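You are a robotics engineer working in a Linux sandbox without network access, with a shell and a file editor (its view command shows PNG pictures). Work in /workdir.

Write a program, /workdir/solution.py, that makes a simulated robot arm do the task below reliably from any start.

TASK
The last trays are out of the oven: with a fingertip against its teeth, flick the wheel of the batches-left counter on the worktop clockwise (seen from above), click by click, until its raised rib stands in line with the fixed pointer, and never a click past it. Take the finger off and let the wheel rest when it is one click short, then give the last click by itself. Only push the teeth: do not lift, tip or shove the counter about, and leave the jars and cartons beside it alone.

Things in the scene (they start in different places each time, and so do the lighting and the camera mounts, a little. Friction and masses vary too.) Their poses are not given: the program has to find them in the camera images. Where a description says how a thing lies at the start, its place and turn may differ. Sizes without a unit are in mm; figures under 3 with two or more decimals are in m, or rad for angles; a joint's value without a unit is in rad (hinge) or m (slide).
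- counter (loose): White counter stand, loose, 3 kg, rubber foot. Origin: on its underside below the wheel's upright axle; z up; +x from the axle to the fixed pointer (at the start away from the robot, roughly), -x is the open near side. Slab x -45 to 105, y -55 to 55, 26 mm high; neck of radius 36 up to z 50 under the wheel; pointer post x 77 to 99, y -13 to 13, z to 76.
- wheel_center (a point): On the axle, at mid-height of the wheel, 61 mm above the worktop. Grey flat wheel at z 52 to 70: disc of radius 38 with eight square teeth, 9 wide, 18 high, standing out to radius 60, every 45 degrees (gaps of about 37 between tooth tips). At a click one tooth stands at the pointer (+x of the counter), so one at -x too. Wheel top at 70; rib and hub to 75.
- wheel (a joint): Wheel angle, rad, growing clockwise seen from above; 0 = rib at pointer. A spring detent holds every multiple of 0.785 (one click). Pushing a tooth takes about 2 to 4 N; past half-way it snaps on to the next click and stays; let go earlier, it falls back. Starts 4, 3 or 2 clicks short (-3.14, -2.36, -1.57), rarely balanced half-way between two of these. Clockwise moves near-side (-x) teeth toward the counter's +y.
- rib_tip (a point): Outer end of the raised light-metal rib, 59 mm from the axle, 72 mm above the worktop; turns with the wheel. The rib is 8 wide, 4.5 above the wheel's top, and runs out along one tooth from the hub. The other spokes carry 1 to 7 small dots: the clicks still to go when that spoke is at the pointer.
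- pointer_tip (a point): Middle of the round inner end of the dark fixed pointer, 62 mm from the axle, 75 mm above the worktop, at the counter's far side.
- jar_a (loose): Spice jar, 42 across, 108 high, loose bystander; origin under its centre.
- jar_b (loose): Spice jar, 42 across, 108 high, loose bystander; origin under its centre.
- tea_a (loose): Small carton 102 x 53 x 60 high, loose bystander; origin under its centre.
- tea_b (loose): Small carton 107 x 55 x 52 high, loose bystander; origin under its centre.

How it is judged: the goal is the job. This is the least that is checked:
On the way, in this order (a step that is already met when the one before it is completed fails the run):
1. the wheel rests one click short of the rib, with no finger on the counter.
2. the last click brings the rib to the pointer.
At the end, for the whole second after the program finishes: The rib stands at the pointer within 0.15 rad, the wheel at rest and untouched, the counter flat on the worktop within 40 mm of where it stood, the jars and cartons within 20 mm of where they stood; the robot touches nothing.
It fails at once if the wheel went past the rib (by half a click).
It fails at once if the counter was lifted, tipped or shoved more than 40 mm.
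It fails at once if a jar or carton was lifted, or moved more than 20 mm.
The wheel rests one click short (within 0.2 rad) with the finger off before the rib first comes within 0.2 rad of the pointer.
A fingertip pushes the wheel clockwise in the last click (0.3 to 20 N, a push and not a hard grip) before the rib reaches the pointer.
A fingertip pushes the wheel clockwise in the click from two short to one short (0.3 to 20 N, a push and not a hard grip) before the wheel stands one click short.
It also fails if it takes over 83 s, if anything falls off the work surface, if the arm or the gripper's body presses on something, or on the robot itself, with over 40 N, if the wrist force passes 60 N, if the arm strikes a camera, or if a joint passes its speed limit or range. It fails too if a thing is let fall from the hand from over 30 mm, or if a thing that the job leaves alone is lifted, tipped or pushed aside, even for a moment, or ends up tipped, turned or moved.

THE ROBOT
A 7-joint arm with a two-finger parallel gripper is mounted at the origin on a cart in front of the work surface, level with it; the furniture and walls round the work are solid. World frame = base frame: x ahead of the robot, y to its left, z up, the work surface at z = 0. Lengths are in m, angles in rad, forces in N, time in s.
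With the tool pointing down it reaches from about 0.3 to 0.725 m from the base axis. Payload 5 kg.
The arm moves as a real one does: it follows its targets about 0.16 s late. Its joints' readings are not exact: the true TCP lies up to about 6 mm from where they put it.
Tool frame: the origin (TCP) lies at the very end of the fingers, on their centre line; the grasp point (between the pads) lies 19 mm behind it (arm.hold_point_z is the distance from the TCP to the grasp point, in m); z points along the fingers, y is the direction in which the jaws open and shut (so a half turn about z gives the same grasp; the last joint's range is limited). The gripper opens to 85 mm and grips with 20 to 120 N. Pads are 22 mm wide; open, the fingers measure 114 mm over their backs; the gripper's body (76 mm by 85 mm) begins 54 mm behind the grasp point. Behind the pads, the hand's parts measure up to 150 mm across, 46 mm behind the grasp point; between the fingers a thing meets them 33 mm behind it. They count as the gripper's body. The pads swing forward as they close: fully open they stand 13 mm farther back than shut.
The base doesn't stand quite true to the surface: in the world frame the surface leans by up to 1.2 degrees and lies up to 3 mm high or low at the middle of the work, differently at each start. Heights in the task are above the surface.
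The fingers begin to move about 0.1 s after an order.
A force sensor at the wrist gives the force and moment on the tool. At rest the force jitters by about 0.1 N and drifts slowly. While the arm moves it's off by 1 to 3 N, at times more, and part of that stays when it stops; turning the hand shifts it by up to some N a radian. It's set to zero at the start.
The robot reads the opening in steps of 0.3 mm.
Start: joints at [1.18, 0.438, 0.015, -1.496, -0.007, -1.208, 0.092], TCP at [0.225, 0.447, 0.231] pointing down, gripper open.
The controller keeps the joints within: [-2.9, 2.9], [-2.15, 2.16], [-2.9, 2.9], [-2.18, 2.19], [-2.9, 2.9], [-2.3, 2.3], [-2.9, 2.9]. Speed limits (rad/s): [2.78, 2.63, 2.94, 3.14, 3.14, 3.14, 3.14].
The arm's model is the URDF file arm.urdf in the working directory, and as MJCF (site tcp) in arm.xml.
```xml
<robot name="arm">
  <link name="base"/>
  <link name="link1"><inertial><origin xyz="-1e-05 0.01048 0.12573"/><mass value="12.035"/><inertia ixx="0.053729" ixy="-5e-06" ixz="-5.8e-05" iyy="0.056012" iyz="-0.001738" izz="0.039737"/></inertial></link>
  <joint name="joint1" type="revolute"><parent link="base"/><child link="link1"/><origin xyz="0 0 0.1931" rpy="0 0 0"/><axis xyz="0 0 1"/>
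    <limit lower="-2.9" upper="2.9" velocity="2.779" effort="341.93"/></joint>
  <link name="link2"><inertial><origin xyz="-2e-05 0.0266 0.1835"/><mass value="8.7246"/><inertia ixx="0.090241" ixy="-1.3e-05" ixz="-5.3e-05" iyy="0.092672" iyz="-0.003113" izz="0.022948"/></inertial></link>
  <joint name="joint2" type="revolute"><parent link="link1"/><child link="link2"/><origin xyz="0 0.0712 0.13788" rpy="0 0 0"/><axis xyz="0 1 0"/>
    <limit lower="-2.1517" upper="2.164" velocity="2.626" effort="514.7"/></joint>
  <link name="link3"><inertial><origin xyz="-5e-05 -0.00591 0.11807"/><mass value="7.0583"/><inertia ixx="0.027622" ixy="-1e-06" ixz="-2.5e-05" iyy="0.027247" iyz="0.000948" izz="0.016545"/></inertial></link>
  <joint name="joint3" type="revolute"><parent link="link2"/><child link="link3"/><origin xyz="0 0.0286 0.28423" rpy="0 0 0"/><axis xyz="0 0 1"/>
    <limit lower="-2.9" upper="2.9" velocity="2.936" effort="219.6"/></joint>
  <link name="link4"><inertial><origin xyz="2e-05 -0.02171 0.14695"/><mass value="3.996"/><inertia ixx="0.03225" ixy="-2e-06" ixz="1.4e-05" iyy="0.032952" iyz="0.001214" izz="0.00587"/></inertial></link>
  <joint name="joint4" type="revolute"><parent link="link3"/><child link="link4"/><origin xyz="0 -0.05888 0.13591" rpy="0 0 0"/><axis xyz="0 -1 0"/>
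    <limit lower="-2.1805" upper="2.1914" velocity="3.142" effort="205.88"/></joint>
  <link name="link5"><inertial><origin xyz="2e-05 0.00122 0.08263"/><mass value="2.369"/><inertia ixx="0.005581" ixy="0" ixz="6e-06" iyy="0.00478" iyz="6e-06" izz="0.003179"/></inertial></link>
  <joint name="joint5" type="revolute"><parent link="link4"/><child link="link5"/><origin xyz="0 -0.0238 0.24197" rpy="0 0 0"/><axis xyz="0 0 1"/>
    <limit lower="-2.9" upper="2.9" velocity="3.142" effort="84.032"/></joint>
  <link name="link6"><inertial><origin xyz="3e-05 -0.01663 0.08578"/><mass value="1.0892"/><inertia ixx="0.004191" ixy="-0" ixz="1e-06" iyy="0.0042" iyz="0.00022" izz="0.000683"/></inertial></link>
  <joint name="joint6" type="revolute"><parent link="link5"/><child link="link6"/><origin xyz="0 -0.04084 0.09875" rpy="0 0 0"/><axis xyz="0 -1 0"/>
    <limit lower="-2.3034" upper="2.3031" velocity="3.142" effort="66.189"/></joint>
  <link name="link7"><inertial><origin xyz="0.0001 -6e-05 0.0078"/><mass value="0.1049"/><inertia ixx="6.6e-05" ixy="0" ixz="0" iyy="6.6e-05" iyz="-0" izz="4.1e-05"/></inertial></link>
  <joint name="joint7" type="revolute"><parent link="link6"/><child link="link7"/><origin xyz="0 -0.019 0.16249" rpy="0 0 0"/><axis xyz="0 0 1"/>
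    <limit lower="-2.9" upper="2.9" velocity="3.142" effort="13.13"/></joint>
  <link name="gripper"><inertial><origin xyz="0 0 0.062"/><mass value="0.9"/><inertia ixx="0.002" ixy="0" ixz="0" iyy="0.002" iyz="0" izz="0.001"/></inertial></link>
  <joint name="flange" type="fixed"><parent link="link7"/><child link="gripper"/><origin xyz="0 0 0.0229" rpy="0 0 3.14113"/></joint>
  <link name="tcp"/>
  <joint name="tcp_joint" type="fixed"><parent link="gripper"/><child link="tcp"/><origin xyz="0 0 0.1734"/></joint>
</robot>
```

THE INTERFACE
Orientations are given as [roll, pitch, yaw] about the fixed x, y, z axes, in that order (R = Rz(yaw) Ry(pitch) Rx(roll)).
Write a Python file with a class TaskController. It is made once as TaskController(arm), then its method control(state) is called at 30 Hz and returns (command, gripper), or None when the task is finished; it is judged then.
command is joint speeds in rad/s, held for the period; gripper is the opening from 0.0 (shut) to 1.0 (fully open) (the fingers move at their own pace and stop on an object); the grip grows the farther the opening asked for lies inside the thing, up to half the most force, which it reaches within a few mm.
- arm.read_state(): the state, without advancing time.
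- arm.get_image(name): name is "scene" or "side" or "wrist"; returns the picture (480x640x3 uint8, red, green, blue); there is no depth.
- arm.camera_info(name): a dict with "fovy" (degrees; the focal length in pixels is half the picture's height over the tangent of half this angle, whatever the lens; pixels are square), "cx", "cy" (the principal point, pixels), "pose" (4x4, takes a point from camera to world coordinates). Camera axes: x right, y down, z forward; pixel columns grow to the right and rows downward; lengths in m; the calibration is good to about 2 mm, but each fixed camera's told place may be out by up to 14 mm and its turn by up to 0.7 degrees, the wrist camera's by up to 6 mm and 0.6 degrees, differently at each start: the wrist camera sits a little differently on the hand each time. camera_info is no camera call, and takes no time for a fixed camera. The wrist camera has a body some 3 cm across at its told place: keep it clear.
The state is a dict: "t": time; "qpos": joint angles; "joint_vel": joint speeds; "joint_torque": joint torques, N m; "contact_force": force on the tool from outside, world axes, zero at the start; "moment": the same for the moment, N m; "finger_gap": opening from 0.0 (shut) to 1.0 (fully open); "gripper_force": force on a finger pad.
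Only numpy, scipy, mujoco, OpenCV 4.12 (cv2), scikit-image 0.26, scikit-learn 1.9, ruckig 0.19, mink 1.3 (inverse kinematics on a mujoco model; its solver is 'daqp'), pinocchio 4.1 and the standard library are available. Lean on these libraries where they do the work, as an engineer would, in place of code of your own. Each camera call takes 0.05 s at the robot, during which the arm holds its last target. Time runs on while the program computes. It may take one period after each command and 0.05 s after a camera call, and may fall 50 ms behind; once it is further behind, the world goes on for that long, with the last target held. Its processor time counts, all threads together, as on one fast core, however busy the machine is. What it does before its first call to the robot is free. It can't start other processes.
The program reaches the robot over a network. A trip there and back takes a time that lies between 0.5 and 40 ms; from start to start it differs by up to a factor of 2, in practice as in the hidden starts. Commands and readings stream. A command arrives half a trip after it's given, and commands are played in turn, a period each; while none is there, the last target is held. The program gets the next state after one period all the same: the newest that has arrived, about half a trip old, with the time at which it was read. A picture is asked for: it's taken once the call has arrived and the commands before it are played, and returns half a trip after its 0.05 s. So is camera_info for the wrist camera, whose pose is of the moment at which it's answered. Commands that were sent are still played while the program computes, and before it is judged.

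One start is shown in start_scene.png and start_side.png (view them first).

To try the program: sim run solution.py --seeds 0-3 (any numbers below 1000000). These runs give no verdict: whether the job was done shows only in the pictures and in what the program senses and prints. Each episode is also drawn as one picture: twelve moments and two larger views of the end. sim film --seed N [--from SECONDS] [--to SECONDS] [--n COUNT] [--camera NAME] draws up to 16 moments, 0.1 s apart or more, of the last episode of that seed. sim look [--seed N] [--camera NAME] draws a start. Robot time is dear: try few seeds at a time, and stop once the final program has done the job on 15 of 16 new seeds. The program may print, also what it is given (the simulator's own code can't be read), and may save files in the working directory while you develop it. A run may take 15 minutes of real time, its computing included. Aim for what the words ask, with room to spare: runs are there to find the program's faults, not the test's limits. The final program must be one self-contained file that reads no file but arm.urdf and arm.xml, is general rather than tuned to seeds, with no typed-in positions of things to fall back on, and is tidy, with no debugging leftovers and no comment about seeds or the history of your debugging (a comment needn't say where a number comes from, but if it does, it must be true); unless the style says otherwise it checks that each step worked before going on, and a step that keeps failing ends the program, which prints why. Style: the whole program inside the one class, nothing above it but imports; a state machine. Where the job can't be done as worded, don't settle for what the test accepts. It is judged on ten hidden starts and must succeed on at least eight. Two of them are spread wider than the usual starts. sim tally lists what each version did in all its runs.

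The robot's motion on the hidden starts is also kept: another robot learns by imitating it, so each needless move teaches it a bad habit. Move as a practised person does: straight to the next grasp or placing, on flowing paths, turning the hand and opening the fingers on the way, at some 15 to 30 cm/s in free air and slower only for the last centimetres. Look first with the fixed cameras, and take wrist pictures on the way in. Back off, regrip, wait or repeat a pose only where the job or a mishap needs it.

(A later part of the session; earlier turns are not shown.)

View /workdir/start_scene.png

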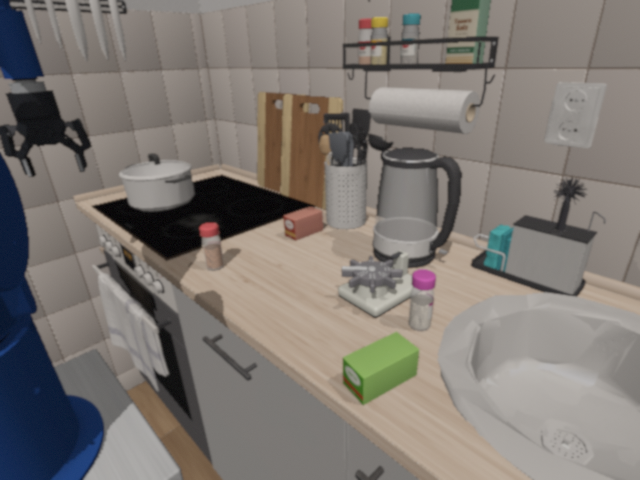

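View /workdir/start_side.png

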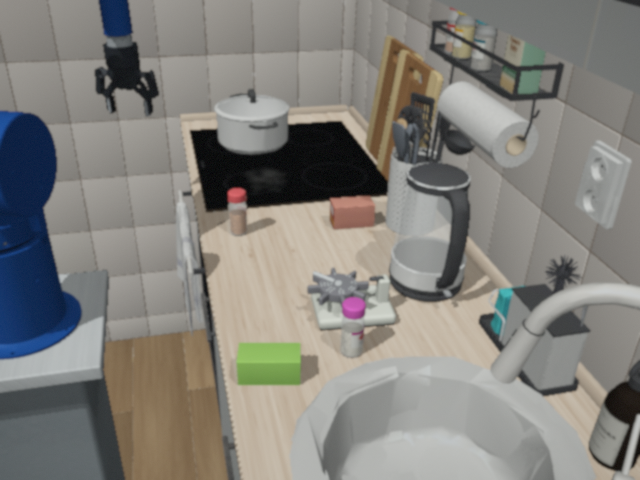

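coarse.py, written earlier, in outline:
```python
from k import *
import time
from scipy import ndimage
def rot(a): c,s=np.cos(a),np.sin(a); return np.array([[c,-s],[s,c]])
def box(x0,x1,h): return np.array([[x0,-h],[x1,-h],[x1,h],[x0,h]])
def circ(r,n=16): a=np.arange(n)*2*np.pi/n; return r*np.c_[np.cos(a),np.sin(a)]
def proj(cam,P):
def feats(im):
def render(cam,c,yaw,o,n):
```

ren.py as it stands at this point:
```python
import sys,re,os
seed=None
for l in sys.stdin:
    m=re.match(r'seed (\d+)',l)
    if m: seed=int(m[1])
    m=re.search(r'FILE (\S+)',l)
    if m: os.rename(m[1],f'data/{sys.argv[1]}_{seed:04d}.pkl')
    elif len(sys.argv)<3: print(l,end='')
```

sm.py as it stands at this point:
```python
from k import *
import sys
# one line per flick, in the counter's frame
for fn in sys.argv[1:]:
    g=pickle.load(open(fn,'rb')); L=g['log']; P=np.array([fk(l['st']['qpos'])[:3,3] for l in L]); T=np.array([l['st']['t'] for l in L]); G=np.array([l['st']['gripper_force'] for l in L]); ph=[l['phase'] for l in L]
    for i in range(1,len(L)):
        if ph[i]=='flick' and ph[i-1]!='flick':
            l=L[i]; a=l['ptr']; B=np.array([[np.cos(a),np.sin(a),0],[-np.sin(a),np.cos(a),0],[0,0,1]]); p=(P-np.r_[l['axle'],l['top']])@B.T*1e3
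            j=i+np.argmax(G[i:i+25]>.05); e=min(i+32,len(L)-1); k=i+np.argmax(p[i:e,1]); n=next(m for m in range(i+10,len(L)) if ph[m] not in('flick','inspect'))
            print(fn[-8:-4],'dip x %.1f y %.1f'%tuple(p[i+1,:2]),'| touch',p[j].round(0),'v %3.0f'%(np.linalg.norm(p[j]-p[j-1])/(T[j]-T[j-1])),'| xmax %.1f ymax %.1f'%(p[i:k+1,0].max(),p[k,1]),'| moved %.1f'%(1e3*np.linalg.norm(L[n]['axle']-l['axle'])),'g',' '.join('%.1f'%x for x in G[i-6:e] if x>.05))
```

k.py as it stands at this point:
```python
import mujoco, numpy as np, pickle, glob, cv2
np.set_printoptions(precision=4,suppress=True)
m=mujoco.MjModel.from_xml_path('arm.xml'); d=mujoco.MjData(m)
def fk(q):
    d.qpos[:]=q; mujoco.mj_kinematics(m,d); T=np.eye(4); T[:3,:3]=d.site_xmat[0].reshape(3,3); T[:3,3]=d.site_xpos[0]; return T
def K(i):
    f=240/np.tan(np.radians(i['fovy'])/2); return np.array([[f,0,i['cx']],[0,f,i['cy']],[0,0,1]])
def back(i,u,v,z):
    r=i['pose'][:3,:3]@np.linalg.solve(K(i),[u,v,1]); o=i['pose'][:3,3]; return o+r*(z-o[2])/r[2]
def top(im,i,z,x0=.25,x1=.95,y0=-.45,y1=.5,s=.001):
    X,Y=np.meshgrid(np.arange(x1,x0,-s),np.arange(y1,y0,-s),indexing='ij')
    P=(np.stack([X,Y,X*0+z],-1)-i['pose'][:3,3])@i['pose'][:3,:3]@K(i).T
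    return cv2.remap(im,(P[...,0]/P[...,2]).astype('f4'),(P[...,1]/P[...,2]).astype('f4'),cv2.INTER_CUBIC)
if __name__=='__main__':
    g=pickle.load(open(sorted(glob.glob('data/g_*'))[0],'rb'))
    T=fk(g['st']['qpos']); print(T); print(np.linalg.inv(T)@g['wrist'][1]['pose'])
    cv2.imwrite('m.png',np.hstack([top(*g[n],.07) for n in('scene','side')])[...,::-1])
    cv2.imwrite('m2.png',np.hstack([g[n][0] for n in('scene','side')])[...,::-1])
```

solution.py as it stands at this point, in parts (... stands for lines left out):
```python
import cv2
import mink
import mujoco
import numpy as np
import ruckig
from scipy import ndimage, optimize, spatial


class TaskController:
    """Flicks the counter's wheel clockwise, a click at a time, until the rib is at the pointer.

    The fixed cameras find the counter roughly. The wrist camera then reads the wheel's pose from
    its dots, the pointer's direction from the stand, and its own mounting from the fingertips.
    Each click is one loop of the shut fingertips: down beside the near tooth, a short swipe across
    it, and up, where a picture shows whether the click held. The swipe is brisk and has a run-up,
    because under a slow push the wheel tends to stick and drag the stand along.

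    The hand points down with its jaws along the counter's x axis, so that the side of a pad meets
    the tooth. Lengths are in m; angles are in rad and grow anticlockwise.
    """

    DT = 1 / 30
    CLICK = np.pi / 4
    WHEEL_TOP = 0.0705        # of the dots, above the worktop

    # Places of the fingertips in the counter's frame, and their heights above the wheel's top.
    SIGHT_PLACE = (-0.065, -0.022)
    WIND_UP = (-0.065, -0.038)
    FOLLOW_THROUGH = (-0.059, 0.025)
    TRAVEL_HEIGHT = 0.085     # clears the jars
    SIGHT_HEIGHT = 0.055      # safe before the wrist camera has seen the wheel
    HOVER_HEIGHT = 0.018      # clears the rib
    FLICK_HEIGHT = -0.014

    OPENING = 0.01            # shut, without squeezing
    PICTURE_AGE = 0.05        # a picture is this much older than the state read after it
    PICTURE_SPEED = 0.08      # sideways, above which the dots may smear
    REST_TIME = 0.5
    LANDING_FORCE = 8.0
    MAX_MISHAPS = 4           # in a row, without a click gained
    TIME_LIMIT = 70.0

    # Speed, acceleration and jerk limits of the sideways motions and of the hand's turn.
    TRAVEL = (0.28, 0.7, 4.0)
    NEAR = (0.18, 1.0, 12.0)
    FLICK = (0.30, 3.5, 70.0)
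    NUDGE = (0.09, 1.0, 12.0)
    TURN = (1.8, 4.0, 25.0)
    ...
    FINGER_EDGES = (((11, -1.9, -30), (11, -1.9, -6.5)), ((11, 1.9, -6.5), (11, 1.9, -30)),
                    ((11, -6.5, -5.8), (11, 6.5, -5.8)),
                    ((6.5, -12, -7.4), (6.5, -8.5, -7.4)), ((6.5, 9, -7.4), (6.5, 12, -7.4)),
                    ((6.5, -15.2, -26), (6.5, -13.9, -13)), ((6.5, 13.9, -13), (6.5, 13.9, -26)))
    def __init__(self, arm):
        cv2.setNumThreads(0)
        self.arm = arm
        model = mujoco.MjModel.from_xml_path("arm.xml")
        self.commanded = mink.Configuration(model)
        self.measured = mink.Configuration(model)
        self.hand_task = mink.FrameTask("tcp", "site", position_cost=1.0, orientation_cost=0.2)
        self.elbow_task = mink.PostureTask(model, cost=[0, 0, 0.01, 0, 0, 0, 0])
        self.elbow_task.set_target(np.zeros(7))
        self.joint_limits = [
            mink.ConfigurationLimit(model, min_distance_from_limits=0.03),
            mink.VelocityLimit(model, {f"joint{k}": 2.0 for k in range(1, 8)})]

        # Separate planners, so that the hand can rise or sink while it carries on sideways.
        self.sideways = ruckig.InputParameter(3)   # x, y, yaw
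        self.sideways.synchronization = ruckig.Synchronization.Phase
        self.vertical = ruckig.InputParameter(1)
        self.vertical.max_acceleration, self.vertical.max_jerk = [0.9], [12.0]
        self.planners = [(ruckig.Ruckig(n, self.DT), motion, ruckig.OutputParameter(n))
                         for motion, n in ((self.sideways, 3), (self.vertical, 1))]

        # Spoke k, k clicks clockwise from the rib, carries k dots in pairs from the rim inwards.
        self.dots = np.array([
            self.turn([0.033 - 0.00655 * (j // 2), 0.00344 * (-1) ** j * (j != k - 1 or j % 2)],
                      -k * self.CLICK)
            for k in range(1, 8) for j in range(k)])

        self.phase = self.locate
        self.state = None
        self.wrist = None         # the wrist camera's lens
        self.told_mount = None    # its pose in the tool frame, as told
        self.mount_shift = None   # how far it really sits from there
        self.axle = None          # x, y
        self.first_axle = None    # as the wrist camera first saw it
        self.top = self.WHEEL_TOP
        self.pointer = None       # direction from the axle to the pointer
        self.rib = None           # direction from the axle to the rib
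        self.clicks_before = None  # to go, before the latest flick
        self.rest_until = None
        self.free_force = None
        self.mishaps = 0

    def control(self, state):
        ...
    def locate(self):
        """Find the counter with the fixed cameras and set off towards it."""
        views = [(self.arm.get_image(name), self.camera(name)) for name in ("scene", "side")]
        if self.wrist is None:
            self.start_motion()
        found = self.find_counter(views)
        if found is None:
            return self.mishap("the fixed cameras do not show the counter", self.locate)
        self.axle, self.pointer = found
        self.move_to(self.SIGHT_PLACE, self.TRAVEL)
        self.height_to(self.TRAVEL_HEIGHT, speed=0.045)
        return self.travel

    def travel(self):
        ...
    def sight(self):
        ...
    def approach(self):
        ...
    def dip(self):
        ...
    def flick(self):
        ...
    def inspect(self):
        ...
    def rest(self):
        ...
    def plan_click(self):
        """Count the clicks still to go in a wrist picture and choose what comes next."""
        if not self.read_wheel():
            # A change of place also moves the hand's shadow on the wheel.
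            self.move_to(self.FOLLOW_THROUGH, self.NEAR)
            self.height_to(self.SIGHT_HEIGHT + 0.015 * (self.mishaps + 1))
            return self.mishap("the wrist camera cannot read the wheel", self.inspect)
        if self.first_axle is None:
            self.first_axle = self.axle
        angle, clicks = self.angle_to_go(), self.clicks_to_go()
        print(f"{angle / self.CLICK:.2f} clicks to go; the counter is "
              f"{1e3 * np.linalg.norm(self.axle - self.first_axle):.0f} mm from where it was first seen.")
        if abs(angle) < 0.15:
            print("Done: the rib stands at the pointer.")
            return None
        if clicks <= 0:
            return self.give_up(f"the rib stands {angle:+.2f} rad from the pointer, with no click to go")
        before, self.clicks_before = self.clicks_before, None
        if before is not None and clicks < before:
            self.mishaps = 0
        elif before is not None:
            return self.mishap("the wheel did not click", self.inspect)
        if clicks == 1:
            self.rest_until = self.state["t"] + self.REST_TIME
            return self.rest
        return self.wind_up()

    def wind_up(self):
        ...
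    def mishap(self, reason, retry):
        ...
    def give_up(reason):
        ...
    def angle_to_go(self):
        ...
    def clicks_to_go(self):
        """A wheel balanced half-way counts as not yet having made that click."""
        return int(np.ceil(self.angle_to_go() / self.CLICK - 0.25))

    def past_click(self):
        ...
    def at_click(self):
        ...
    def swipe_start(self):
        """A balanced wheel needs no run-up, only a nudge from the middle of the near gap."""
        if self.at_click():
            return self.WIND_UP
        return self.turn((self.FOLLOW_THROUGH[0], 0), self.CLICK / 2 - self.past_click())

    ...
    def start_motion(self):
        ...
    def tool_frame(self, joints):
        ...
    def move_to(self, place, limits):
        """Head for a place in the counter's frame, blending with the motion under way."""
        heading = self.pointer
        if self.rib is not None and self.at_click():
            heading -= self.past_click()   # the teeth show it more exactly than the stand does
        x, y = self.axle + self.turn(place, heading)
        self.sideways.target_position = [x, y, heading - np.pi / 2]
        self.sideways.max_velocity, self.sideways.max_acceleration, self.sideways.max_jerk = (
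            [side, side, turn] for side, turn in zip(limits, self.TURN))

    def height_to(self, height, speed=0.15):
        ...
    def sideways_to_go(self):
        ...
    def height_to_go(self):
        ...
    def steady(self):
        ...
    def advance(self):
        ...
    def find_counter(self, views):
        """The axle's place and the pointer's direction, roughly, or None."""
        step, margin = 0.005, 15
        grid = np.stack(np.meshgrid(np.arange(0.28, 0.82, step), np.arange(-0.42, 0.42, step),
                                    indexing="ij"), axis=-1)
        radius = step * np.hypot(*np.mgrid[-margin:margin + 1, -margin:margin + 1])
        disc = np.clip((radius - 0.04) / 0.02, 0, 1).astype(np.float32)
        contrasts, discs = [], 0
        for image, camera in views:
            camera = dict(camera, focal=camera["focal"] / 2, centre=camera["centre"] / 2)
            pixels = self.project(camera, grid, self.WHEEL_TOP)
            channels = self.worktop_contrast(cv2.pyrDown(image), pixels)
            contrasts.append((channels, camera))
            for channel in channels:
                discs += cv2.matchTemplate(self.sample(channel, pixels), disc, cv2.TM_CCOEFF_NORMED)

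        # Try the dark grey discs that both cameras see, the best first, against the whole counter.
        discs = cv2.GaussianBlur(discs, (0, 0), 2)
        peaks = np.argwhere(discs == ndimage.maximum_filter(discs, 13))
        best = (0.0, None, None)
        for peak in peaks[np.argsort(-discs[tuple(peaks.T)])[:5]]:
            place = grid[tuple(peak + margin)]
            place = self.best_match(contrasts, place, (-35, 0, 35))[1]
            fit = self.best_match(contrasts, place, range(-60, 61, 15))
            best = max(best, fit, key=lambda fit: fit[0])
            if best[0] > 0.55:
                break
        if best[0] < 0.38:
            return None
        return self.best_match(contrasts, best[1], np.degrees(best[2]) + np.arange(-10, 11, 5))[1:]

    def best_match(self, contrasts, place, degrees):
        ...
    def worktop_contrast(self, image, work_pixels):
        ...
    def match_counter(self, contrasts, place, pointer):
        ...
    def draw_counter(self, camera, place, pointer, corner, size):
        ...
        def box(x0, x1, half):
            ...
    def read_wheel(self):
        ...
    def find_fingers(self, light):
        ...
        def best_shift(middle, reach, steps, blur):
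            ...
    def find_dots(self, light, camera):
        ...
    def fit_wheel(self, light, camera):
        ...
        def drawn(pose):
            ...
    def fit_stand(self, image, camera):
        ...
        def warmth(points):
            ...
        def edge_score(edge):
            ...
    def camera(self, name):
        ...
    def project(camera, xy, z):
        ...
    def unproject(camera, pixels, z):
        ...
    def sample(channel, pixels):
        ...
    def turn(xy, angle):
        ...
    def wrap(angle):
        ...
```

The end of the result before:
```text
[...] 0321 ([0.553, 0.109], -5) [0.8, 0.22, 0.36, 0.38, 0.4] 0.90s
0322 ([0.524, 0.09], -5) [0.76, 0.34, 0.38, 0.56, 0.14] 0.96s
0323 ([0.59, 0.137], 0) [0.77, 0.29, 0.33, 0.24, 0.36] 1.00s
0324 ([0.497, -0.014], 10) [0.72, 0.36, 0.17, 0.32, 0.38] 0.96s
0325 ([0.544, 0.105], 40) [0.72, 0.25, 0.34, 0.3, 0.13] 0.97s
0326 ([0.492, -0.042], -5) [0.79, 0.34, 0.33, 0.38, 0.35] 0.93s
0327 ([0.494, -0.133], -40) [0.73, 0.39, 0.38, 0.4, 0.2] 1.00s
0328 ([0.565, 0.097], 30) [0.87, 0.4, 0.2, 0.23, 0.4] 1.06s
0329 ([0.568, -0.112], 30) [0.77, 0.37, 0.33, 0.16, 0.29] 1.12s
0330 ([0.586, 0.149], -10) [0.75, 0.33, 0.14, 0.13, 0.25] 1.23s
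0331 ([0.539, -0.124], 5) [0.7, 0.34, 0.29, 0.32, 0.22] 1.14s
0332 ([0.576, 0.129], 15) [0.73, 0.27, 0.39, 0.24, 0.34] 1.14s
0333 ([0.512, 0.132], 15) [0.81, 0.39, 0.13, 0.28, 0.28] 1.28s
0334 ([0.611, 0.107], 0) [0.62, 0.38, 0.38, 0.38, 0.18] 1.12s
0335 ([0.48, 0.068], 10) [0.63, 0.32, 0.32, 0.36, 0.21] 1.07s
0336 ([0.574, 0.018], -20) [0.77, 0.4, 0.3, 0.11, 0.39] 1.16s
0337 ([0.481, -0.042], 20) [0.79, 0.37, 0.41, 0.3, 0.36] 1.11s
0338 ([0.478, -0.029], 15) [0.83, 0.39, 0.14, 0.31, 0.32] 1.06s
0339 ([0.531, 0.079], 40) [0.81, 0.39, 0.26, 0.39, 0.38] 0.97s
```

```bash
cd /workdir; python - <<'E'
from coarse import *
g=pickle.load(open('data/g_0214.pkl','rb'))
def tri(a,b):
    A=np.zeros((3,3));y=np.zeros(3)
    for n,p in(('scene',a),('side',b)):
        c=g[n][1]; r=c['pose'][:3,:3]@np.linalg.solve(K(c),[*p,1]); r/=np.linalg.norm(r); M=np.eye(3)-np.outer(r,r); A+=M;y+=M@c['pose'][:3,3]
    return np.linalg.solve(A,y)
print('lid',tri((402,151),(425,170)),'base',tri((395,240),(417,264)),'utensil pot top',tri((337,158),(398,150)))
print('lid radius',29/390*np.linalg.norm(tri((402,151),(425,170))-g['scene'][1]['pose'][:3,3]))
for h in (45,15,0):
    a=np.radians(h); tip=np.array([.647,.079])+rot(a)@[-.065,-.038]; print(h,'camera',tip+rot(a)@[.025,-.068])
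E
```

```text
lid [ 0.7968 -0.0299  0.2501] base [ 0.794  -0.0372  0.0388] utensil pot top [0.8429 0.2016 0.1907]
lid radius 0.06739061012621353
45 camera [ 0.6937 -0.0242]
15 camera [ 0.6358 -0.0337]
0 camera [ 0.607 -0.027]
```

```bash
cd /workdir; python - <<'E'
s=open('solution.py').read()
def rep(a,b):
    global s
    assert a in s,a; s=s.replace(a,b)
rep("if best[0] > 0.55","if best[0] > 0.52"); rep("best[0] < 0.38","best[0] < 0.45")
rep("    # Places of the fingertips in the counter's frame, and their heights above the wheel's top.","    # Places of the fingertips, from the axle and with the tooth to flick at -x,\n    # and their heights above the wheel's top.")
rep("    FLICK_HEIGHT = -0.014\n","    FLICK_HEIGHT = -0.014\n    MAX_LEFT_TURN = 0.3       # beyond it the wrist camera would swing out to the counter's far side\n")
rep("        self.rib = None  ","        self.tooth = 0.0          # from the counter's near tooth to the one to flick\n        self.rib = None  ")
rep("        self.axle, self.pointer = found\n","        self.axle, self.pointer = found\n        if self.pointer > self.MAX_LEFT_TURN:\n            self.tooth = -self.CLICK\n")
rep('"""Head for a place in the counter\'s frame, blending with the motion under way."""\n        heading = self.pointer\n','"""Head for a place beside the wheel, blending with the motion under way."""\n        heading = self.pointer + self.tooth\n')
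rep("""    The hand points down with its jaws along the counter's x axis, so that the side of a pad meets
    the tooth. Lengths are in m; angles are in rad and grow anticlockwise.""","""    The hand points down with its jaws in line with that tooth, so that the side of a pad meets it.
    Lengths are in m; angles are in rad and grow anticlockwise.""")
rep("down beside the near tooth, a short swipe across","down beside a near tooth, a short swipe across")
open('solution.py','w').write(s)
E
cat > fmt.sh <<'E'
grep -v -e drawn -e printed $1 | sed -e 's/ clicks to go; the counter is /@/; s/ from where it was first seen.//; s/  peaks.*{/{/' | tr -d '\n' | sed 's/seed /\nseed /g; s/  */ /g'; echo
E
python mk.py False; for r in 214-215 307-307 329-329; do sim run dev.py --seeds $r | python ren.py r | grep -e ^seed -e peaks -e Trying -e Giving -e Done | grep -v drawn; done; F="data/r_0214.pkl data/r_0215.pkl data/r_0307.pkl data/r_0329.pkl"; python sm.py $F | awk -F'|' '{print $1,$2,$4}'; OMP_NUM_THREADS=1 python off2.py 'data/r_0[23]*.pkl' 9; ls -t pics | head -5
```

```text
seed 214: ran (9.67 s, 0.05 s of it while the program computed)
  peaks (forces smoothed over 0.04 s; joint_speed as a share of its limit): {'wrist_N': 4.79, 'joint_speed': 0.37}
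    Done: the rib stands at the pointer.
seed 215: ran (9.85 s, 0.05 s of it while the program computed)
  peaks (forces smoothed over 0.04 s; joint_speed as a share of its limit): {'wrist_N': 4.63, 'joint_speed': 0.35}
    Done: the rib stands at the pointer.
seed 307: ran (11.84 s, 0.12 s of it while the program computed)
  peaks (forces smoothed over 0.04 s; joint_speed as a share of its limit): {'wrist_N': 6.24, 'joint_speed': 0.4}
    Done: the rib stands at the pointer.
seed 329: ran (10.06 s)
  peaks (forces smoothed over 0.04 s; joint_speed as a share of its limit): {'wrist_N': 6.14, 'joint_speed': 0.28}
    Done: the rib stands at the pointer.
0214 dip x -73.0 y 18.0   touch [-51.  37. -15.] v 275   moved 1.3 g 2.1 1.0 1.2 0.4
0214 dip x -73.3 y 18.1   touch [-49.  39. -14.] v 274   moved 0.1 g 2.6 1.4 0.8 0.2
0214 dip x -73.0 y 18.1   touch [-49.  39. -15.] v 273   moved 0.3 g 2.7 1.5 0.7 0.3
0215 dip x -72.6 y 18.5   touch [-54.  32. -14.] v 270   moved 1.1 g 2.3 1.7 1.3 0.5 0.1
0215 dip x -73.1 y 17.8   touch [-53.  35. -14.] v 279   moved 0.4 g 1.8 2.1 0.7 0.3
0215 dip x -73.1 y 17.9   touch [-53.  35. -14.] v 278   moved 0.3 g 1.5 1.2 1.3 0.5 0.1
0307 dip x -46.3 y 30.8   touch [-45.  38. -14.] v  78   moved 1.4 g 0.4 0.6 0.8 0.5 0.4 0.2 0.1
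0307 dip x -74.1 y 17.5   touch [-52.  37. -14.] v 264   moved 0.4 g 2.9 1.1 0.7 0.4
0307 dip x -73.2 y 18.2   touch [-51.  39. -15.] v 268   moved 0.4 g 1.4 1.4 0.7 0.3
0307 dip x -72.5 y 19.3   touch [-50.  40. -15.] v 270   moved 0.1 g 2.7 1.6 0.3 0.3
0329 dip x -72.6 y 18.2   touch [-52.  37. -15.] v 267   moved 0.5 g 1.9 1.0 0.8 0.3 0.1
0329 dip x -74.5 y 16.7   touch [-58.  34. -15.] v 248   moved 0.2 g 1.3 1.4 1.4 0.7 0.2
0329 dip x -72.6 y 18.5   touch [-57.  35. -15.] v 249   moved 0.1 g 2.8 2.3 1.4 0.7 0.1
fing 0.75 [((18, 28), 0.57, 3.0), ((18, 28), 0.38, 2.0), ((18, 28), 0.39, 0.99), ((18, 28), 0.56, 0.99), ((19, 28), 0.58, -0.01)]
fing 0.75 [((18, 28), 0.6, 3.0), ((18, 28), 0.42, 2.0), ((18, 28), 0.4, 0.99), ((18, 28), 0.55, 0.99), ((19, 28), 0.59, -0.01)]
fing 0.69 [((18, 28), 0.44, 3.74), ((18, 28), 0.52, 3.01), ((18, 28), 0.46, 2.01), ((18, 28), 0.48, 1.01), ((18, 28), 0.6, 0.98), ((18, 28), 0.61, 0.01)]
fing 0.74 [((18, 28), 0.6, 3.02), ((18, 28), 0.49, 2.02), ((18, 28), 0.51, 1.0), ((18, 28), 0.59, 1.0), ((18, 28), 0.62, -0.0)]
blur 21 unread 0 wrong 0 []
dim 21 unread 0 wrong 0 []
bright 21 unread 0 wrong 0 []
haze 21 unread 0 wrong 0 []
film_126_329.png
film_125_307.png
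film_124_215.png
film_124_214.png
film_80_215.png
```

```bash
cd /workdir; python -c "
from k import *
g=pickle.load(open('data/r_0307.pkl','rb')); print([round(np.degrees(p['prior'][2]),1) for p in g['pics']])
cv2.imwrite('m.png',np.hstack([p['im'] for p in g['pics'][:2]])[...,::-1])"
```

View /workdir/m.png

View /workdir/pics/film_124_214.png

```text
[np.float64(45.0), np.float64(54.0), np.float64(54.0), np.float64(54.0), np.float64(54.0), np.float64(55.0)]
```

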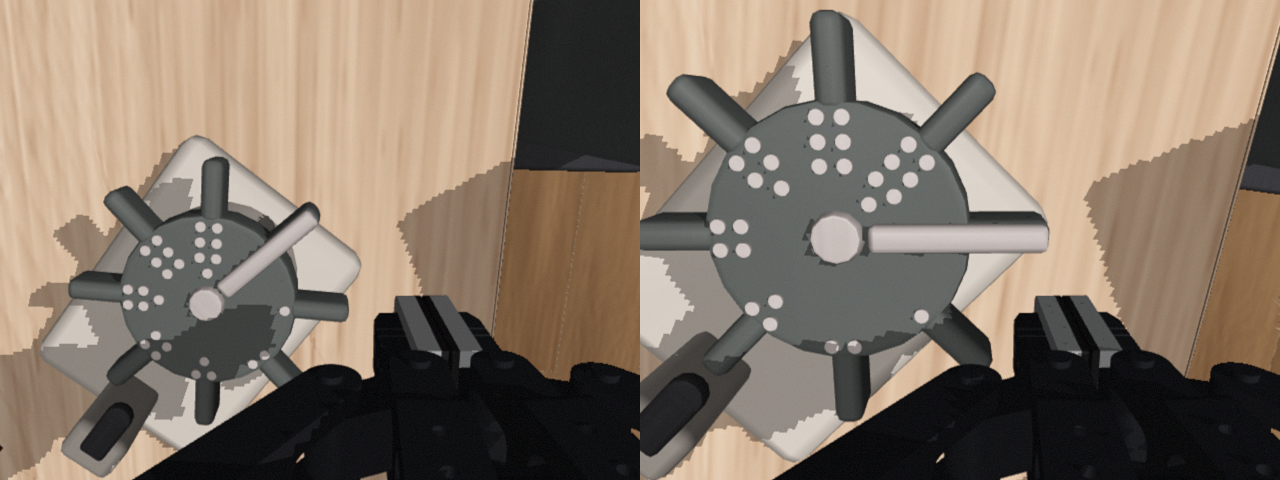

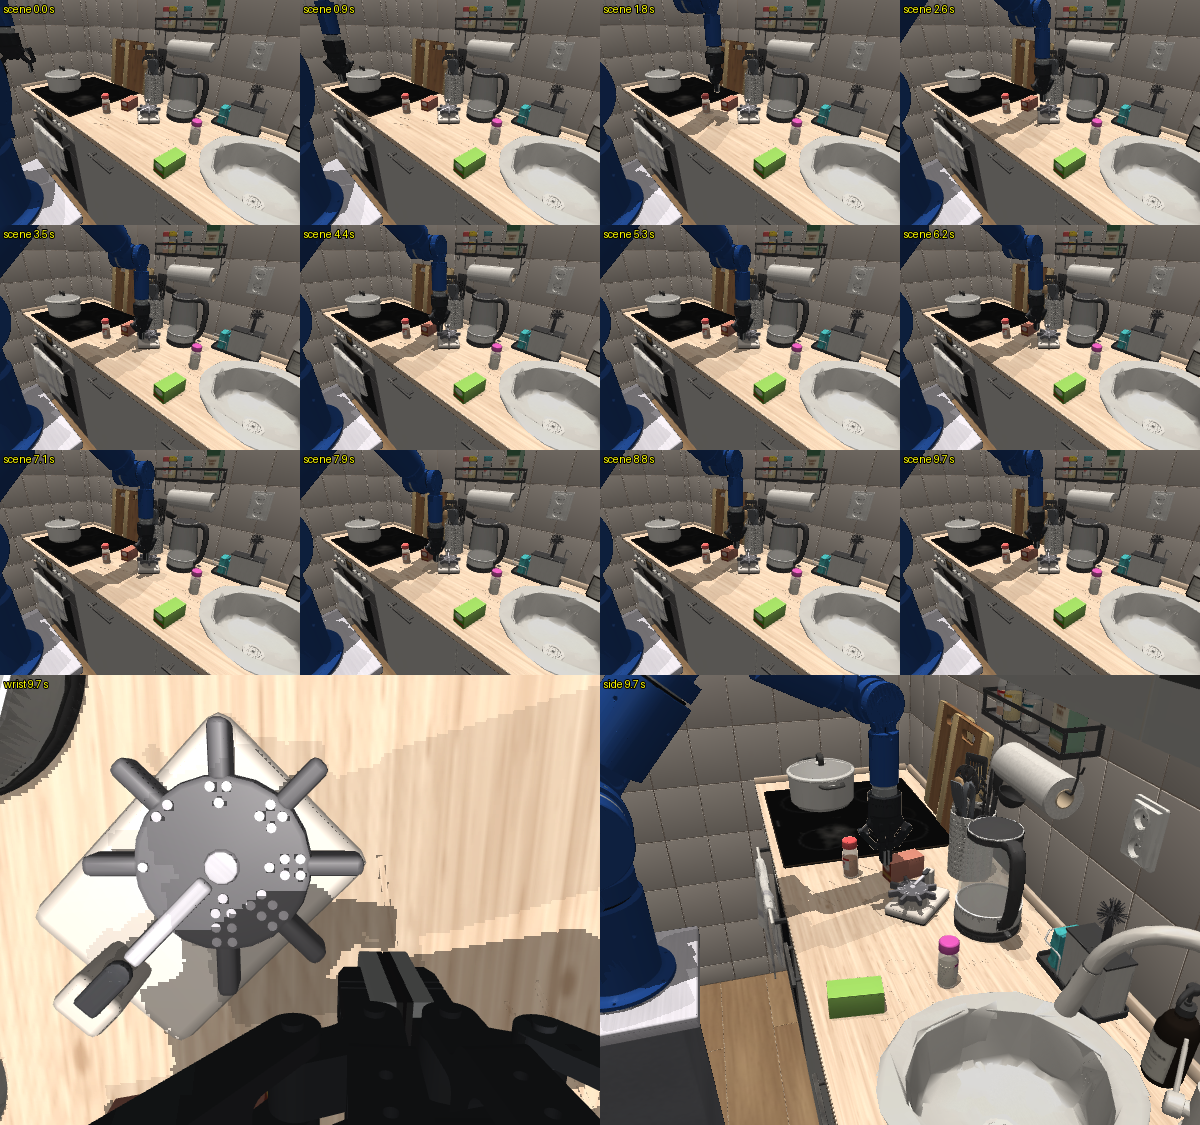

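```bash
cd /workdir; python - <<'E'
s=open('solution.py').read()
def rep(a,b):
    global s
    assert a in s,a; s=s.replace(a,b)
rep("    REST_TIME = 0.5\n","    TOLERANCE = 0.14          # a wheel this near a click has made it\n    REST_TIME = 0.5\n")
rep("if abs(angle) < 0.15:","if abs(angle) <= self.TOLERANCE:")
rep('f"the rib stands {angle:+.2f} rad from the pointer, with no click to go"','f"the rib is {-angle:.2f} rad past the pointer"')
rep('''"""A wheel balanced half-way counts as not yet having made that click."""
        return int(np.ceil(self.angle_to_go() / self.CLICK - 0.25))''','''"""A wheel that stands between two clicks has the rest of that click still to make."""
        return int(np.ceil((self.angle_to_go() - self.TOLERANCE) / self.CLICK))''')
rep("A balanced wheel needs no run-up, only a nudge from the middle of the near gap.","Between two clicks the wheel needs only a nudge, from the middle of the near gap.")
open('solution.py','w').write(s)
E
sim run solution.py --seeds 400-415 > final.txt; bash fmt.sh final.txt
```

```text

seed 400: ran (9.74 s, 0.12 s of it while the program computed){'wrist_N': 5.11, 'joint_speed': 0.35} 3.04@0 mm 2.02@0 mm 1.02@0 mm -0.00@0 mm Done: the rib stands at the pointer.
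seed 401: ran (7.98 s, 0.15 s of it while the program computed){'wrist_N': 4.93, 'joint_speed': 0.35} 1.99@0 mm 0.99@1 mm 0.01@1 mm Done: the rib stands at the pointer.
seed 402: ran (8.05 s, 0.12 s of it while the program computed){'wrist_N': 5.85, 'joint_speed': 0.43} 2.03@0 mm 1.01@1 mm 0.01@0 mm Done: the rib stands at the pointer.
seed 403: ran (9.92 s, 0.09 s of it while the program computed){'wrist_N': 3.85, 'joint_speed': 0.28} 3.03@0 mm 1.98@1 mm 0.99@1 mm -0.01@0 mm Done: the rib stands at the pointer.
seed 404: ran (9.74 s, 0.05 s of it while the program computed){'wrist_N': 4.55, 'joint_speed': 0.36} 3.00@0 mm 2.01@1 mm 1.00@1 mm -0.02@0 mm Done: the rib stands at the pointer.
seed 405: ran (9.9 s, 0.14 s of it while the program computed){'wrist_N': 5.66, 'joint_speed': 0.37} 3.00@0 mm 2.00@2 mm 1.00@2 mm 0.01@2 mm Done: the rib stands at the pointer.
seed 406: ran (8.04 s, 0.16 s of it while the program computed){'wrist_N': 5.52, 'joint_speed': 0.35} 2.02@0 mm 1.00@1 mm -0.02@1 mm Done: the rib stands at the pointer.
seed 407: ran (11.52 s, 0.07 s of it while the program computed){'wrist_N': 4.78, 'joint_speed': 0.41} 4.01@0 mm 2.99@1 mm 1.98@1 mm 0.98@1 mm 0.00@1 mm Done: the rib stands at the pointer.
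seed 408: ran (9.72 s, 0.06 s of it while the program computed){'wrist_N': 4.24, 'joint_speed': 0.4} 3.01@0 mm 2.01@1 mm 1.01@1 mm -0.02@0 mm Done: the rib stands at the pointer.
seed 409: ran (11.5 s, 0.05 s of it while the program computed){'wrist_N': 4.68, 'joint_speed': 0.28} 4.03@0 mm 3.00@1 mm 2.00@1 mm 1.00@1 mm 0.01@1 mm Done: the rib stands at the pointer.
seed 410: ran (9.41 s, 0.06 s of it while the program computed){'wrist_N': 4.57, 'joint_speed': 0.35} 3.04@0 mm 2.04@1 mm 1.01@0 mm -0.01@0 mm Done: the rib stands at the pointer.
seed 411: ran (8.17 s, 0.06 s of it while the program computed){'wrist_N': 5.57, 'joint_speed': 0.34} 2.01@0 mm 1.03@1 mm 0.01@0 mm Done: the rib stands at the pointer.
seed 412: ran (9.94 s, 0.05 s of it while the program computed){'wrist_N': 5.11, 'joint_speed': 0.31} 3.01@0 mm 2.01@1 mm 1.01@1 mm -0.01@1 mm Done: the rib stands at the pointer.
seed 413: ran (7.94 s, 0.05 s of it while the program computed){'wrist_N': 4.77, 'joint_speed': 0.36} 2.02@0 mm 1.02@0 mm -0.01@0 mm Done: the rib stands at the pointer.
seed 414: ran (9.93 s, 0.06 s of it while the program computed){'wrist_N': 5.52, 'joint_speed': 0.34} 2.96@0 mm 1.98@1 mm 0.98@1 mm -0.05@0 mm Done: the rib stands at the pointer.
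seed 415: ran (8.27 s, 0.06 s of it while the program computed){'wrist_N': 5.05, 'joint_speed': 0.3} 2.01@0 mm 0.99@1 mm -0.01@0 mm Done: the rib stands at the pointer.16 run
```

```bash
cd /workdir; python - <<'E'
import cv2,re,numpy as np
F=re.findall(r'picture: (\S+)',open('final.txt').read()); I=[cv2.imread(f) for f in F]
W=[cv2.resize(i[675:,:600],(480,360),interpolation=cv2.INTER_AREA) for i in I]
cv2.imwrite('m.png',np.vstack([np.hstack(W[k:k+4]) for k in range(0,16,4)]))
D=[cv2.resize(np.hstack([i[60:180,60:260],i[510:630,960:1160]]),None,fx=1.2,fy=1.2) for i in I]
cv2.imwrite('m2.png',np.vstack([np.hstack(D[k:k+4]) for k in range(0,16,4)]))
E
sim tally | tail -25; python -m pyflakes solution.py 2>/dev/null; grep -n -i -e seed -e debug solution.py; awk 'length>110' solution.py; wc -l solution.py
```

View /workdir/m.png

View /workdir/m2.png

```text
versions 1-5: 78 runs
version 6, dev.py: 2 runs, on seeds 0-1; peak wrist force 24 N, highest fall 0 mm, largest shift of a thing to be left alone 2 mm
version 7, exp.py: 2 runs, on seeds 0,2; peak wrist force 21 N, highest fall 0 mm, largest shift of a thing to be left alone 2 mm
version 8, exp.py: 1 runs, on seeds 2; peak wrist force 18 N, highest fall 0 mm, largest shift of a thing to be left alone 10 mm
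version 9, exp.py: 1 runs, on seeds 11; peak wrist force 18 N, highest fall 0 mm, largest shift of a thing to be left alone 15 mm
version 10, exp.py: 1 runs, on seeds 11; peak wrist force 10 N, highest fall 0 mm, largest shift of a thing to be left alone 13 mm
version 11, dev.py: 3 runs, on seeds 0-2; peak wrist force 11 N, highest fall 0 mm, largest shift of a thing to be left alone 2 mm
version 12, dev.py: 8 runs, on seeds 0-7; peak wrist force 5 N, highest fall 0 mm, largest shift of a thing to be left alone 0 mm
version 13, solution.py: 8 runs, on seeds 100-107; peak wrist force 5 N, highest fall 0 mm, largest shift of a thing to be left alone 0 mm
version 14, dev.py: 1 runs, on seeds 100; peak wrist force 5 N, highest fall 0 mm, largest shift of a thing to be left alone 0 mm
version 15, solution.py: 17 runs, on seeds 100,200-215; peak wrist force 6 N, highest fall 0 mm, largest shift of a thing to be left alone 0 mm
version 16, dev.py: 4 runs, on seeds 214-215,307,329; peak wrist force 6 N, highest fall 0 mm, largest shift of a thing to be left alone 0 mm
version 17, solution.py as it stands: 16 runs, on seeds 400-415; peak wrist force 6 N, highest fall 0 mm, largest shift of a thing to be left alone 0 mm
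572 solution.py
```

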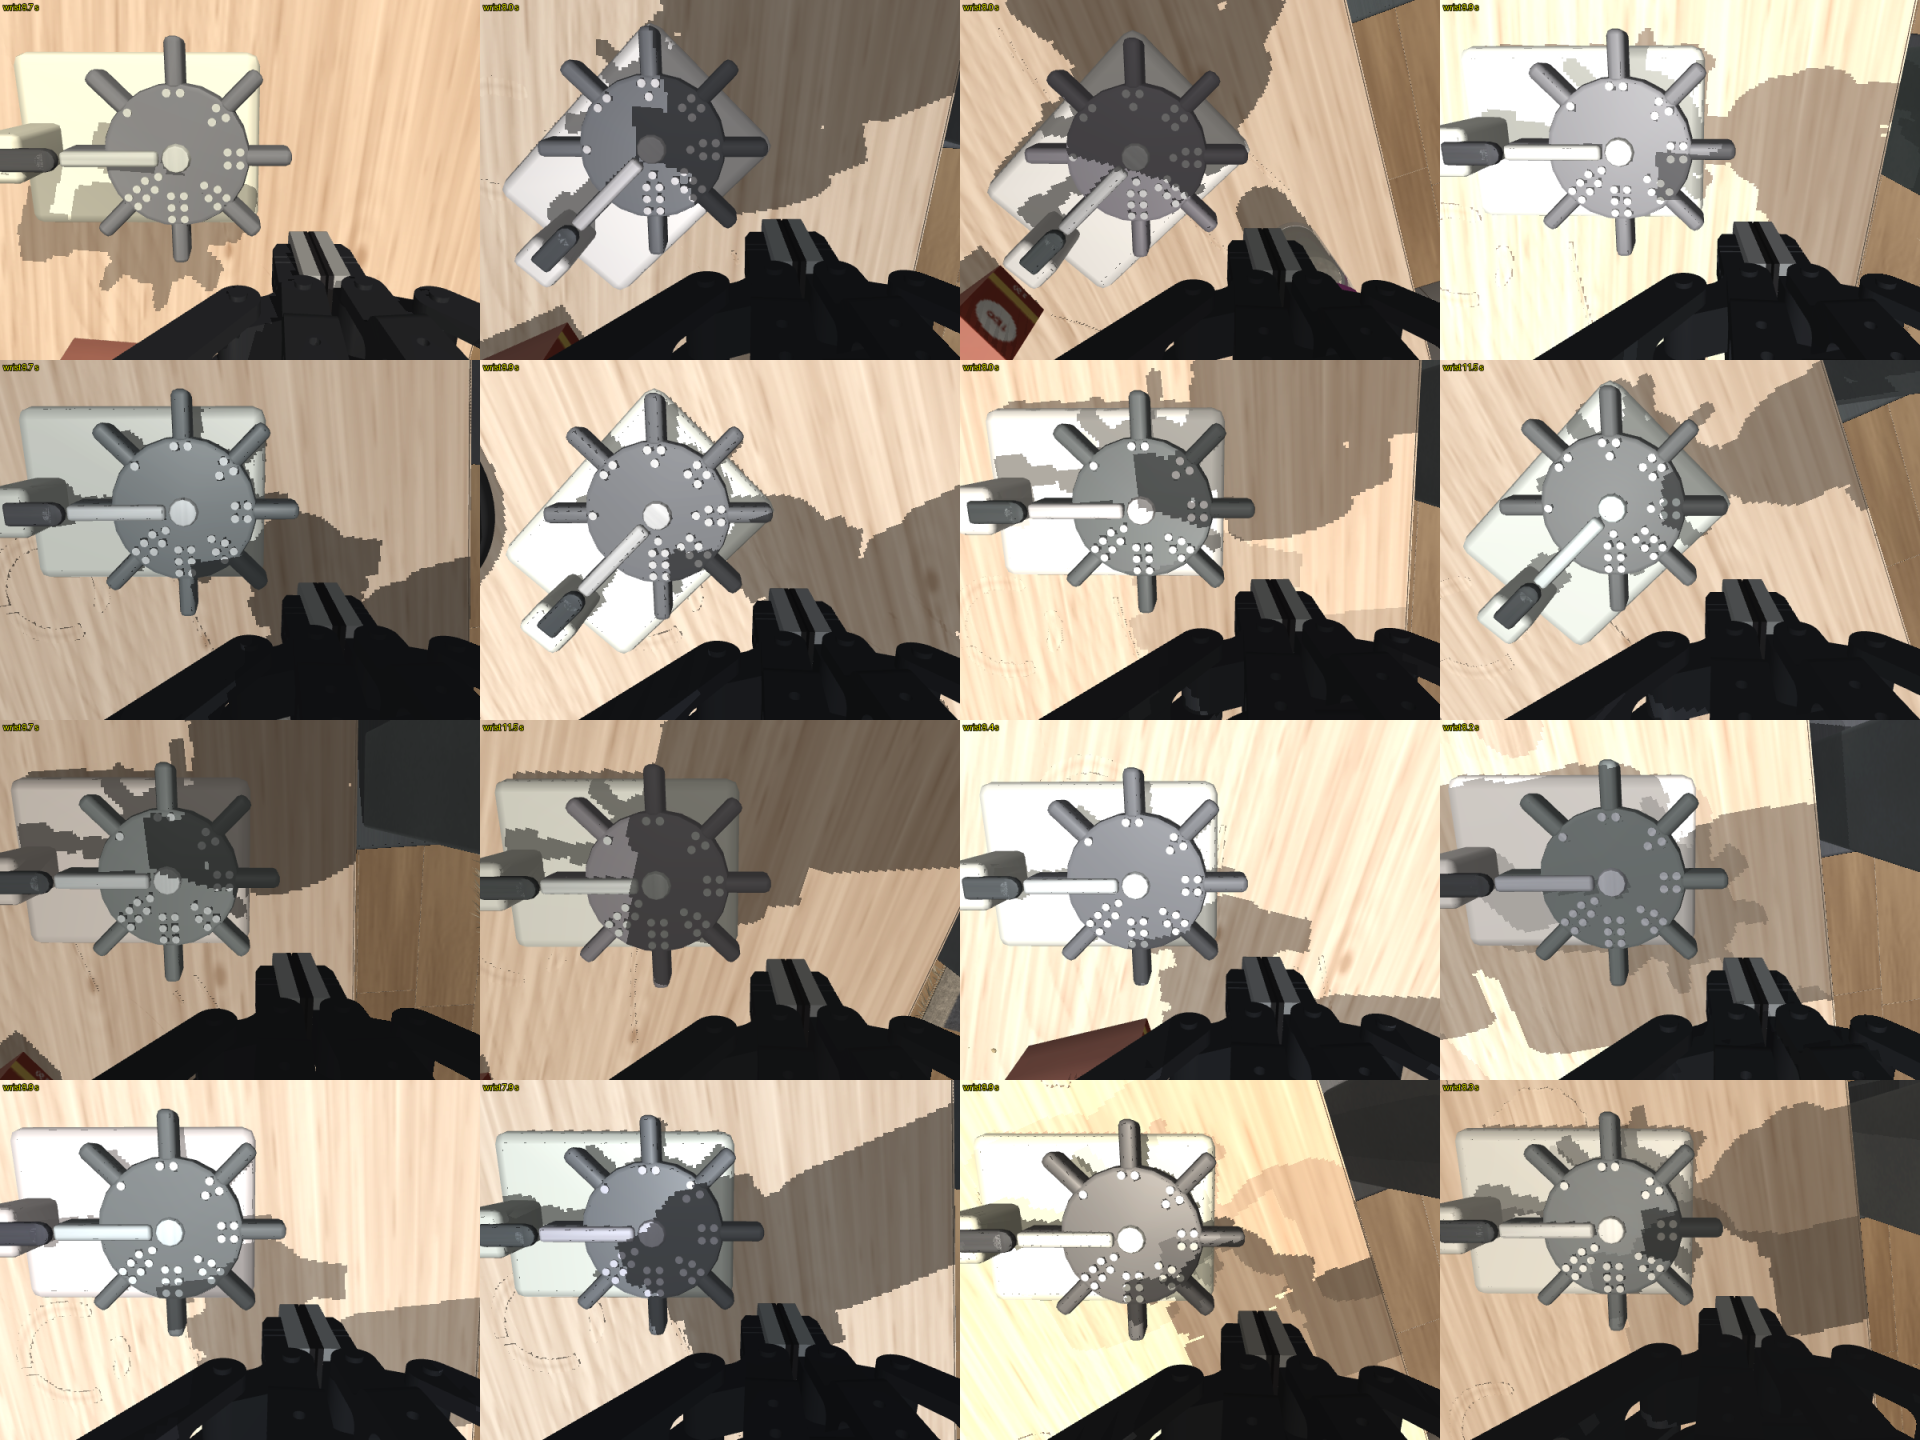

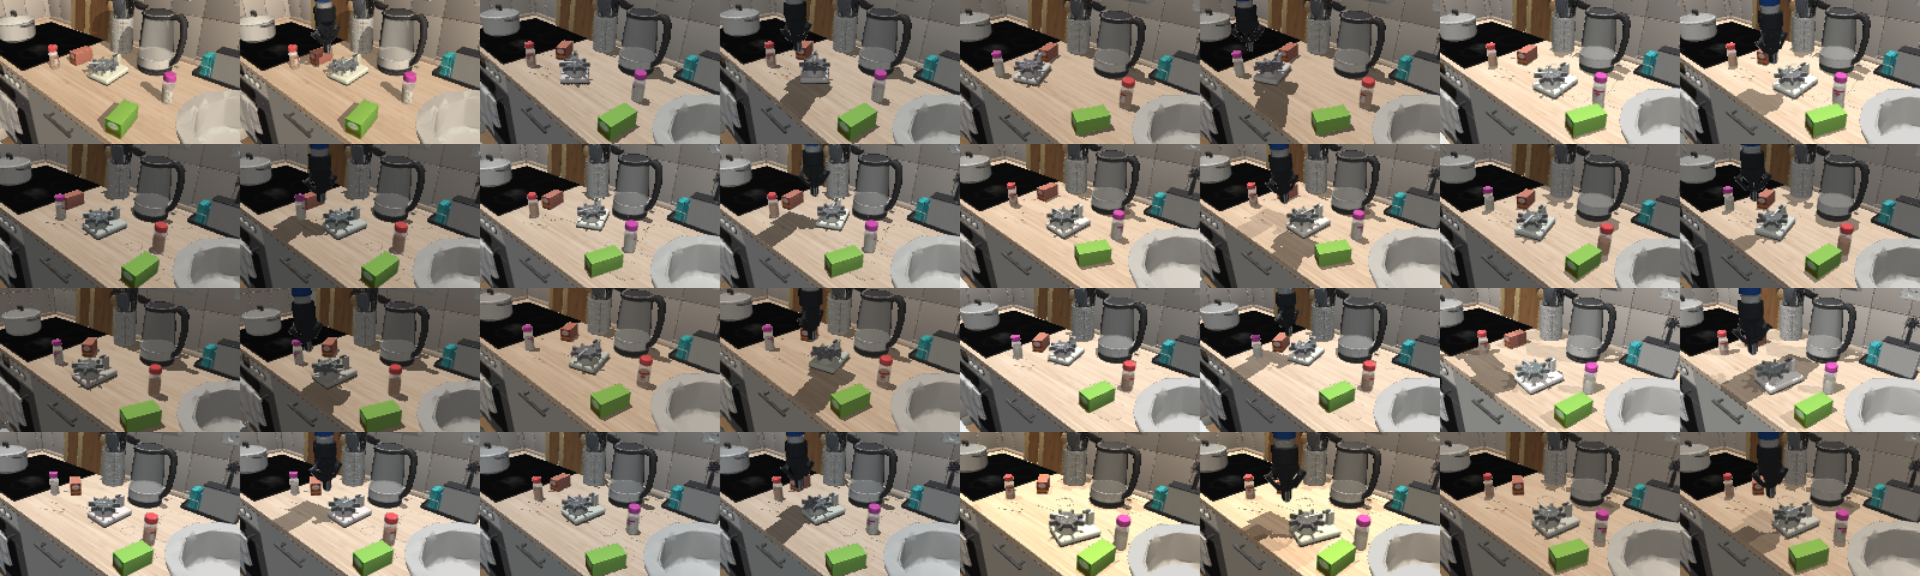

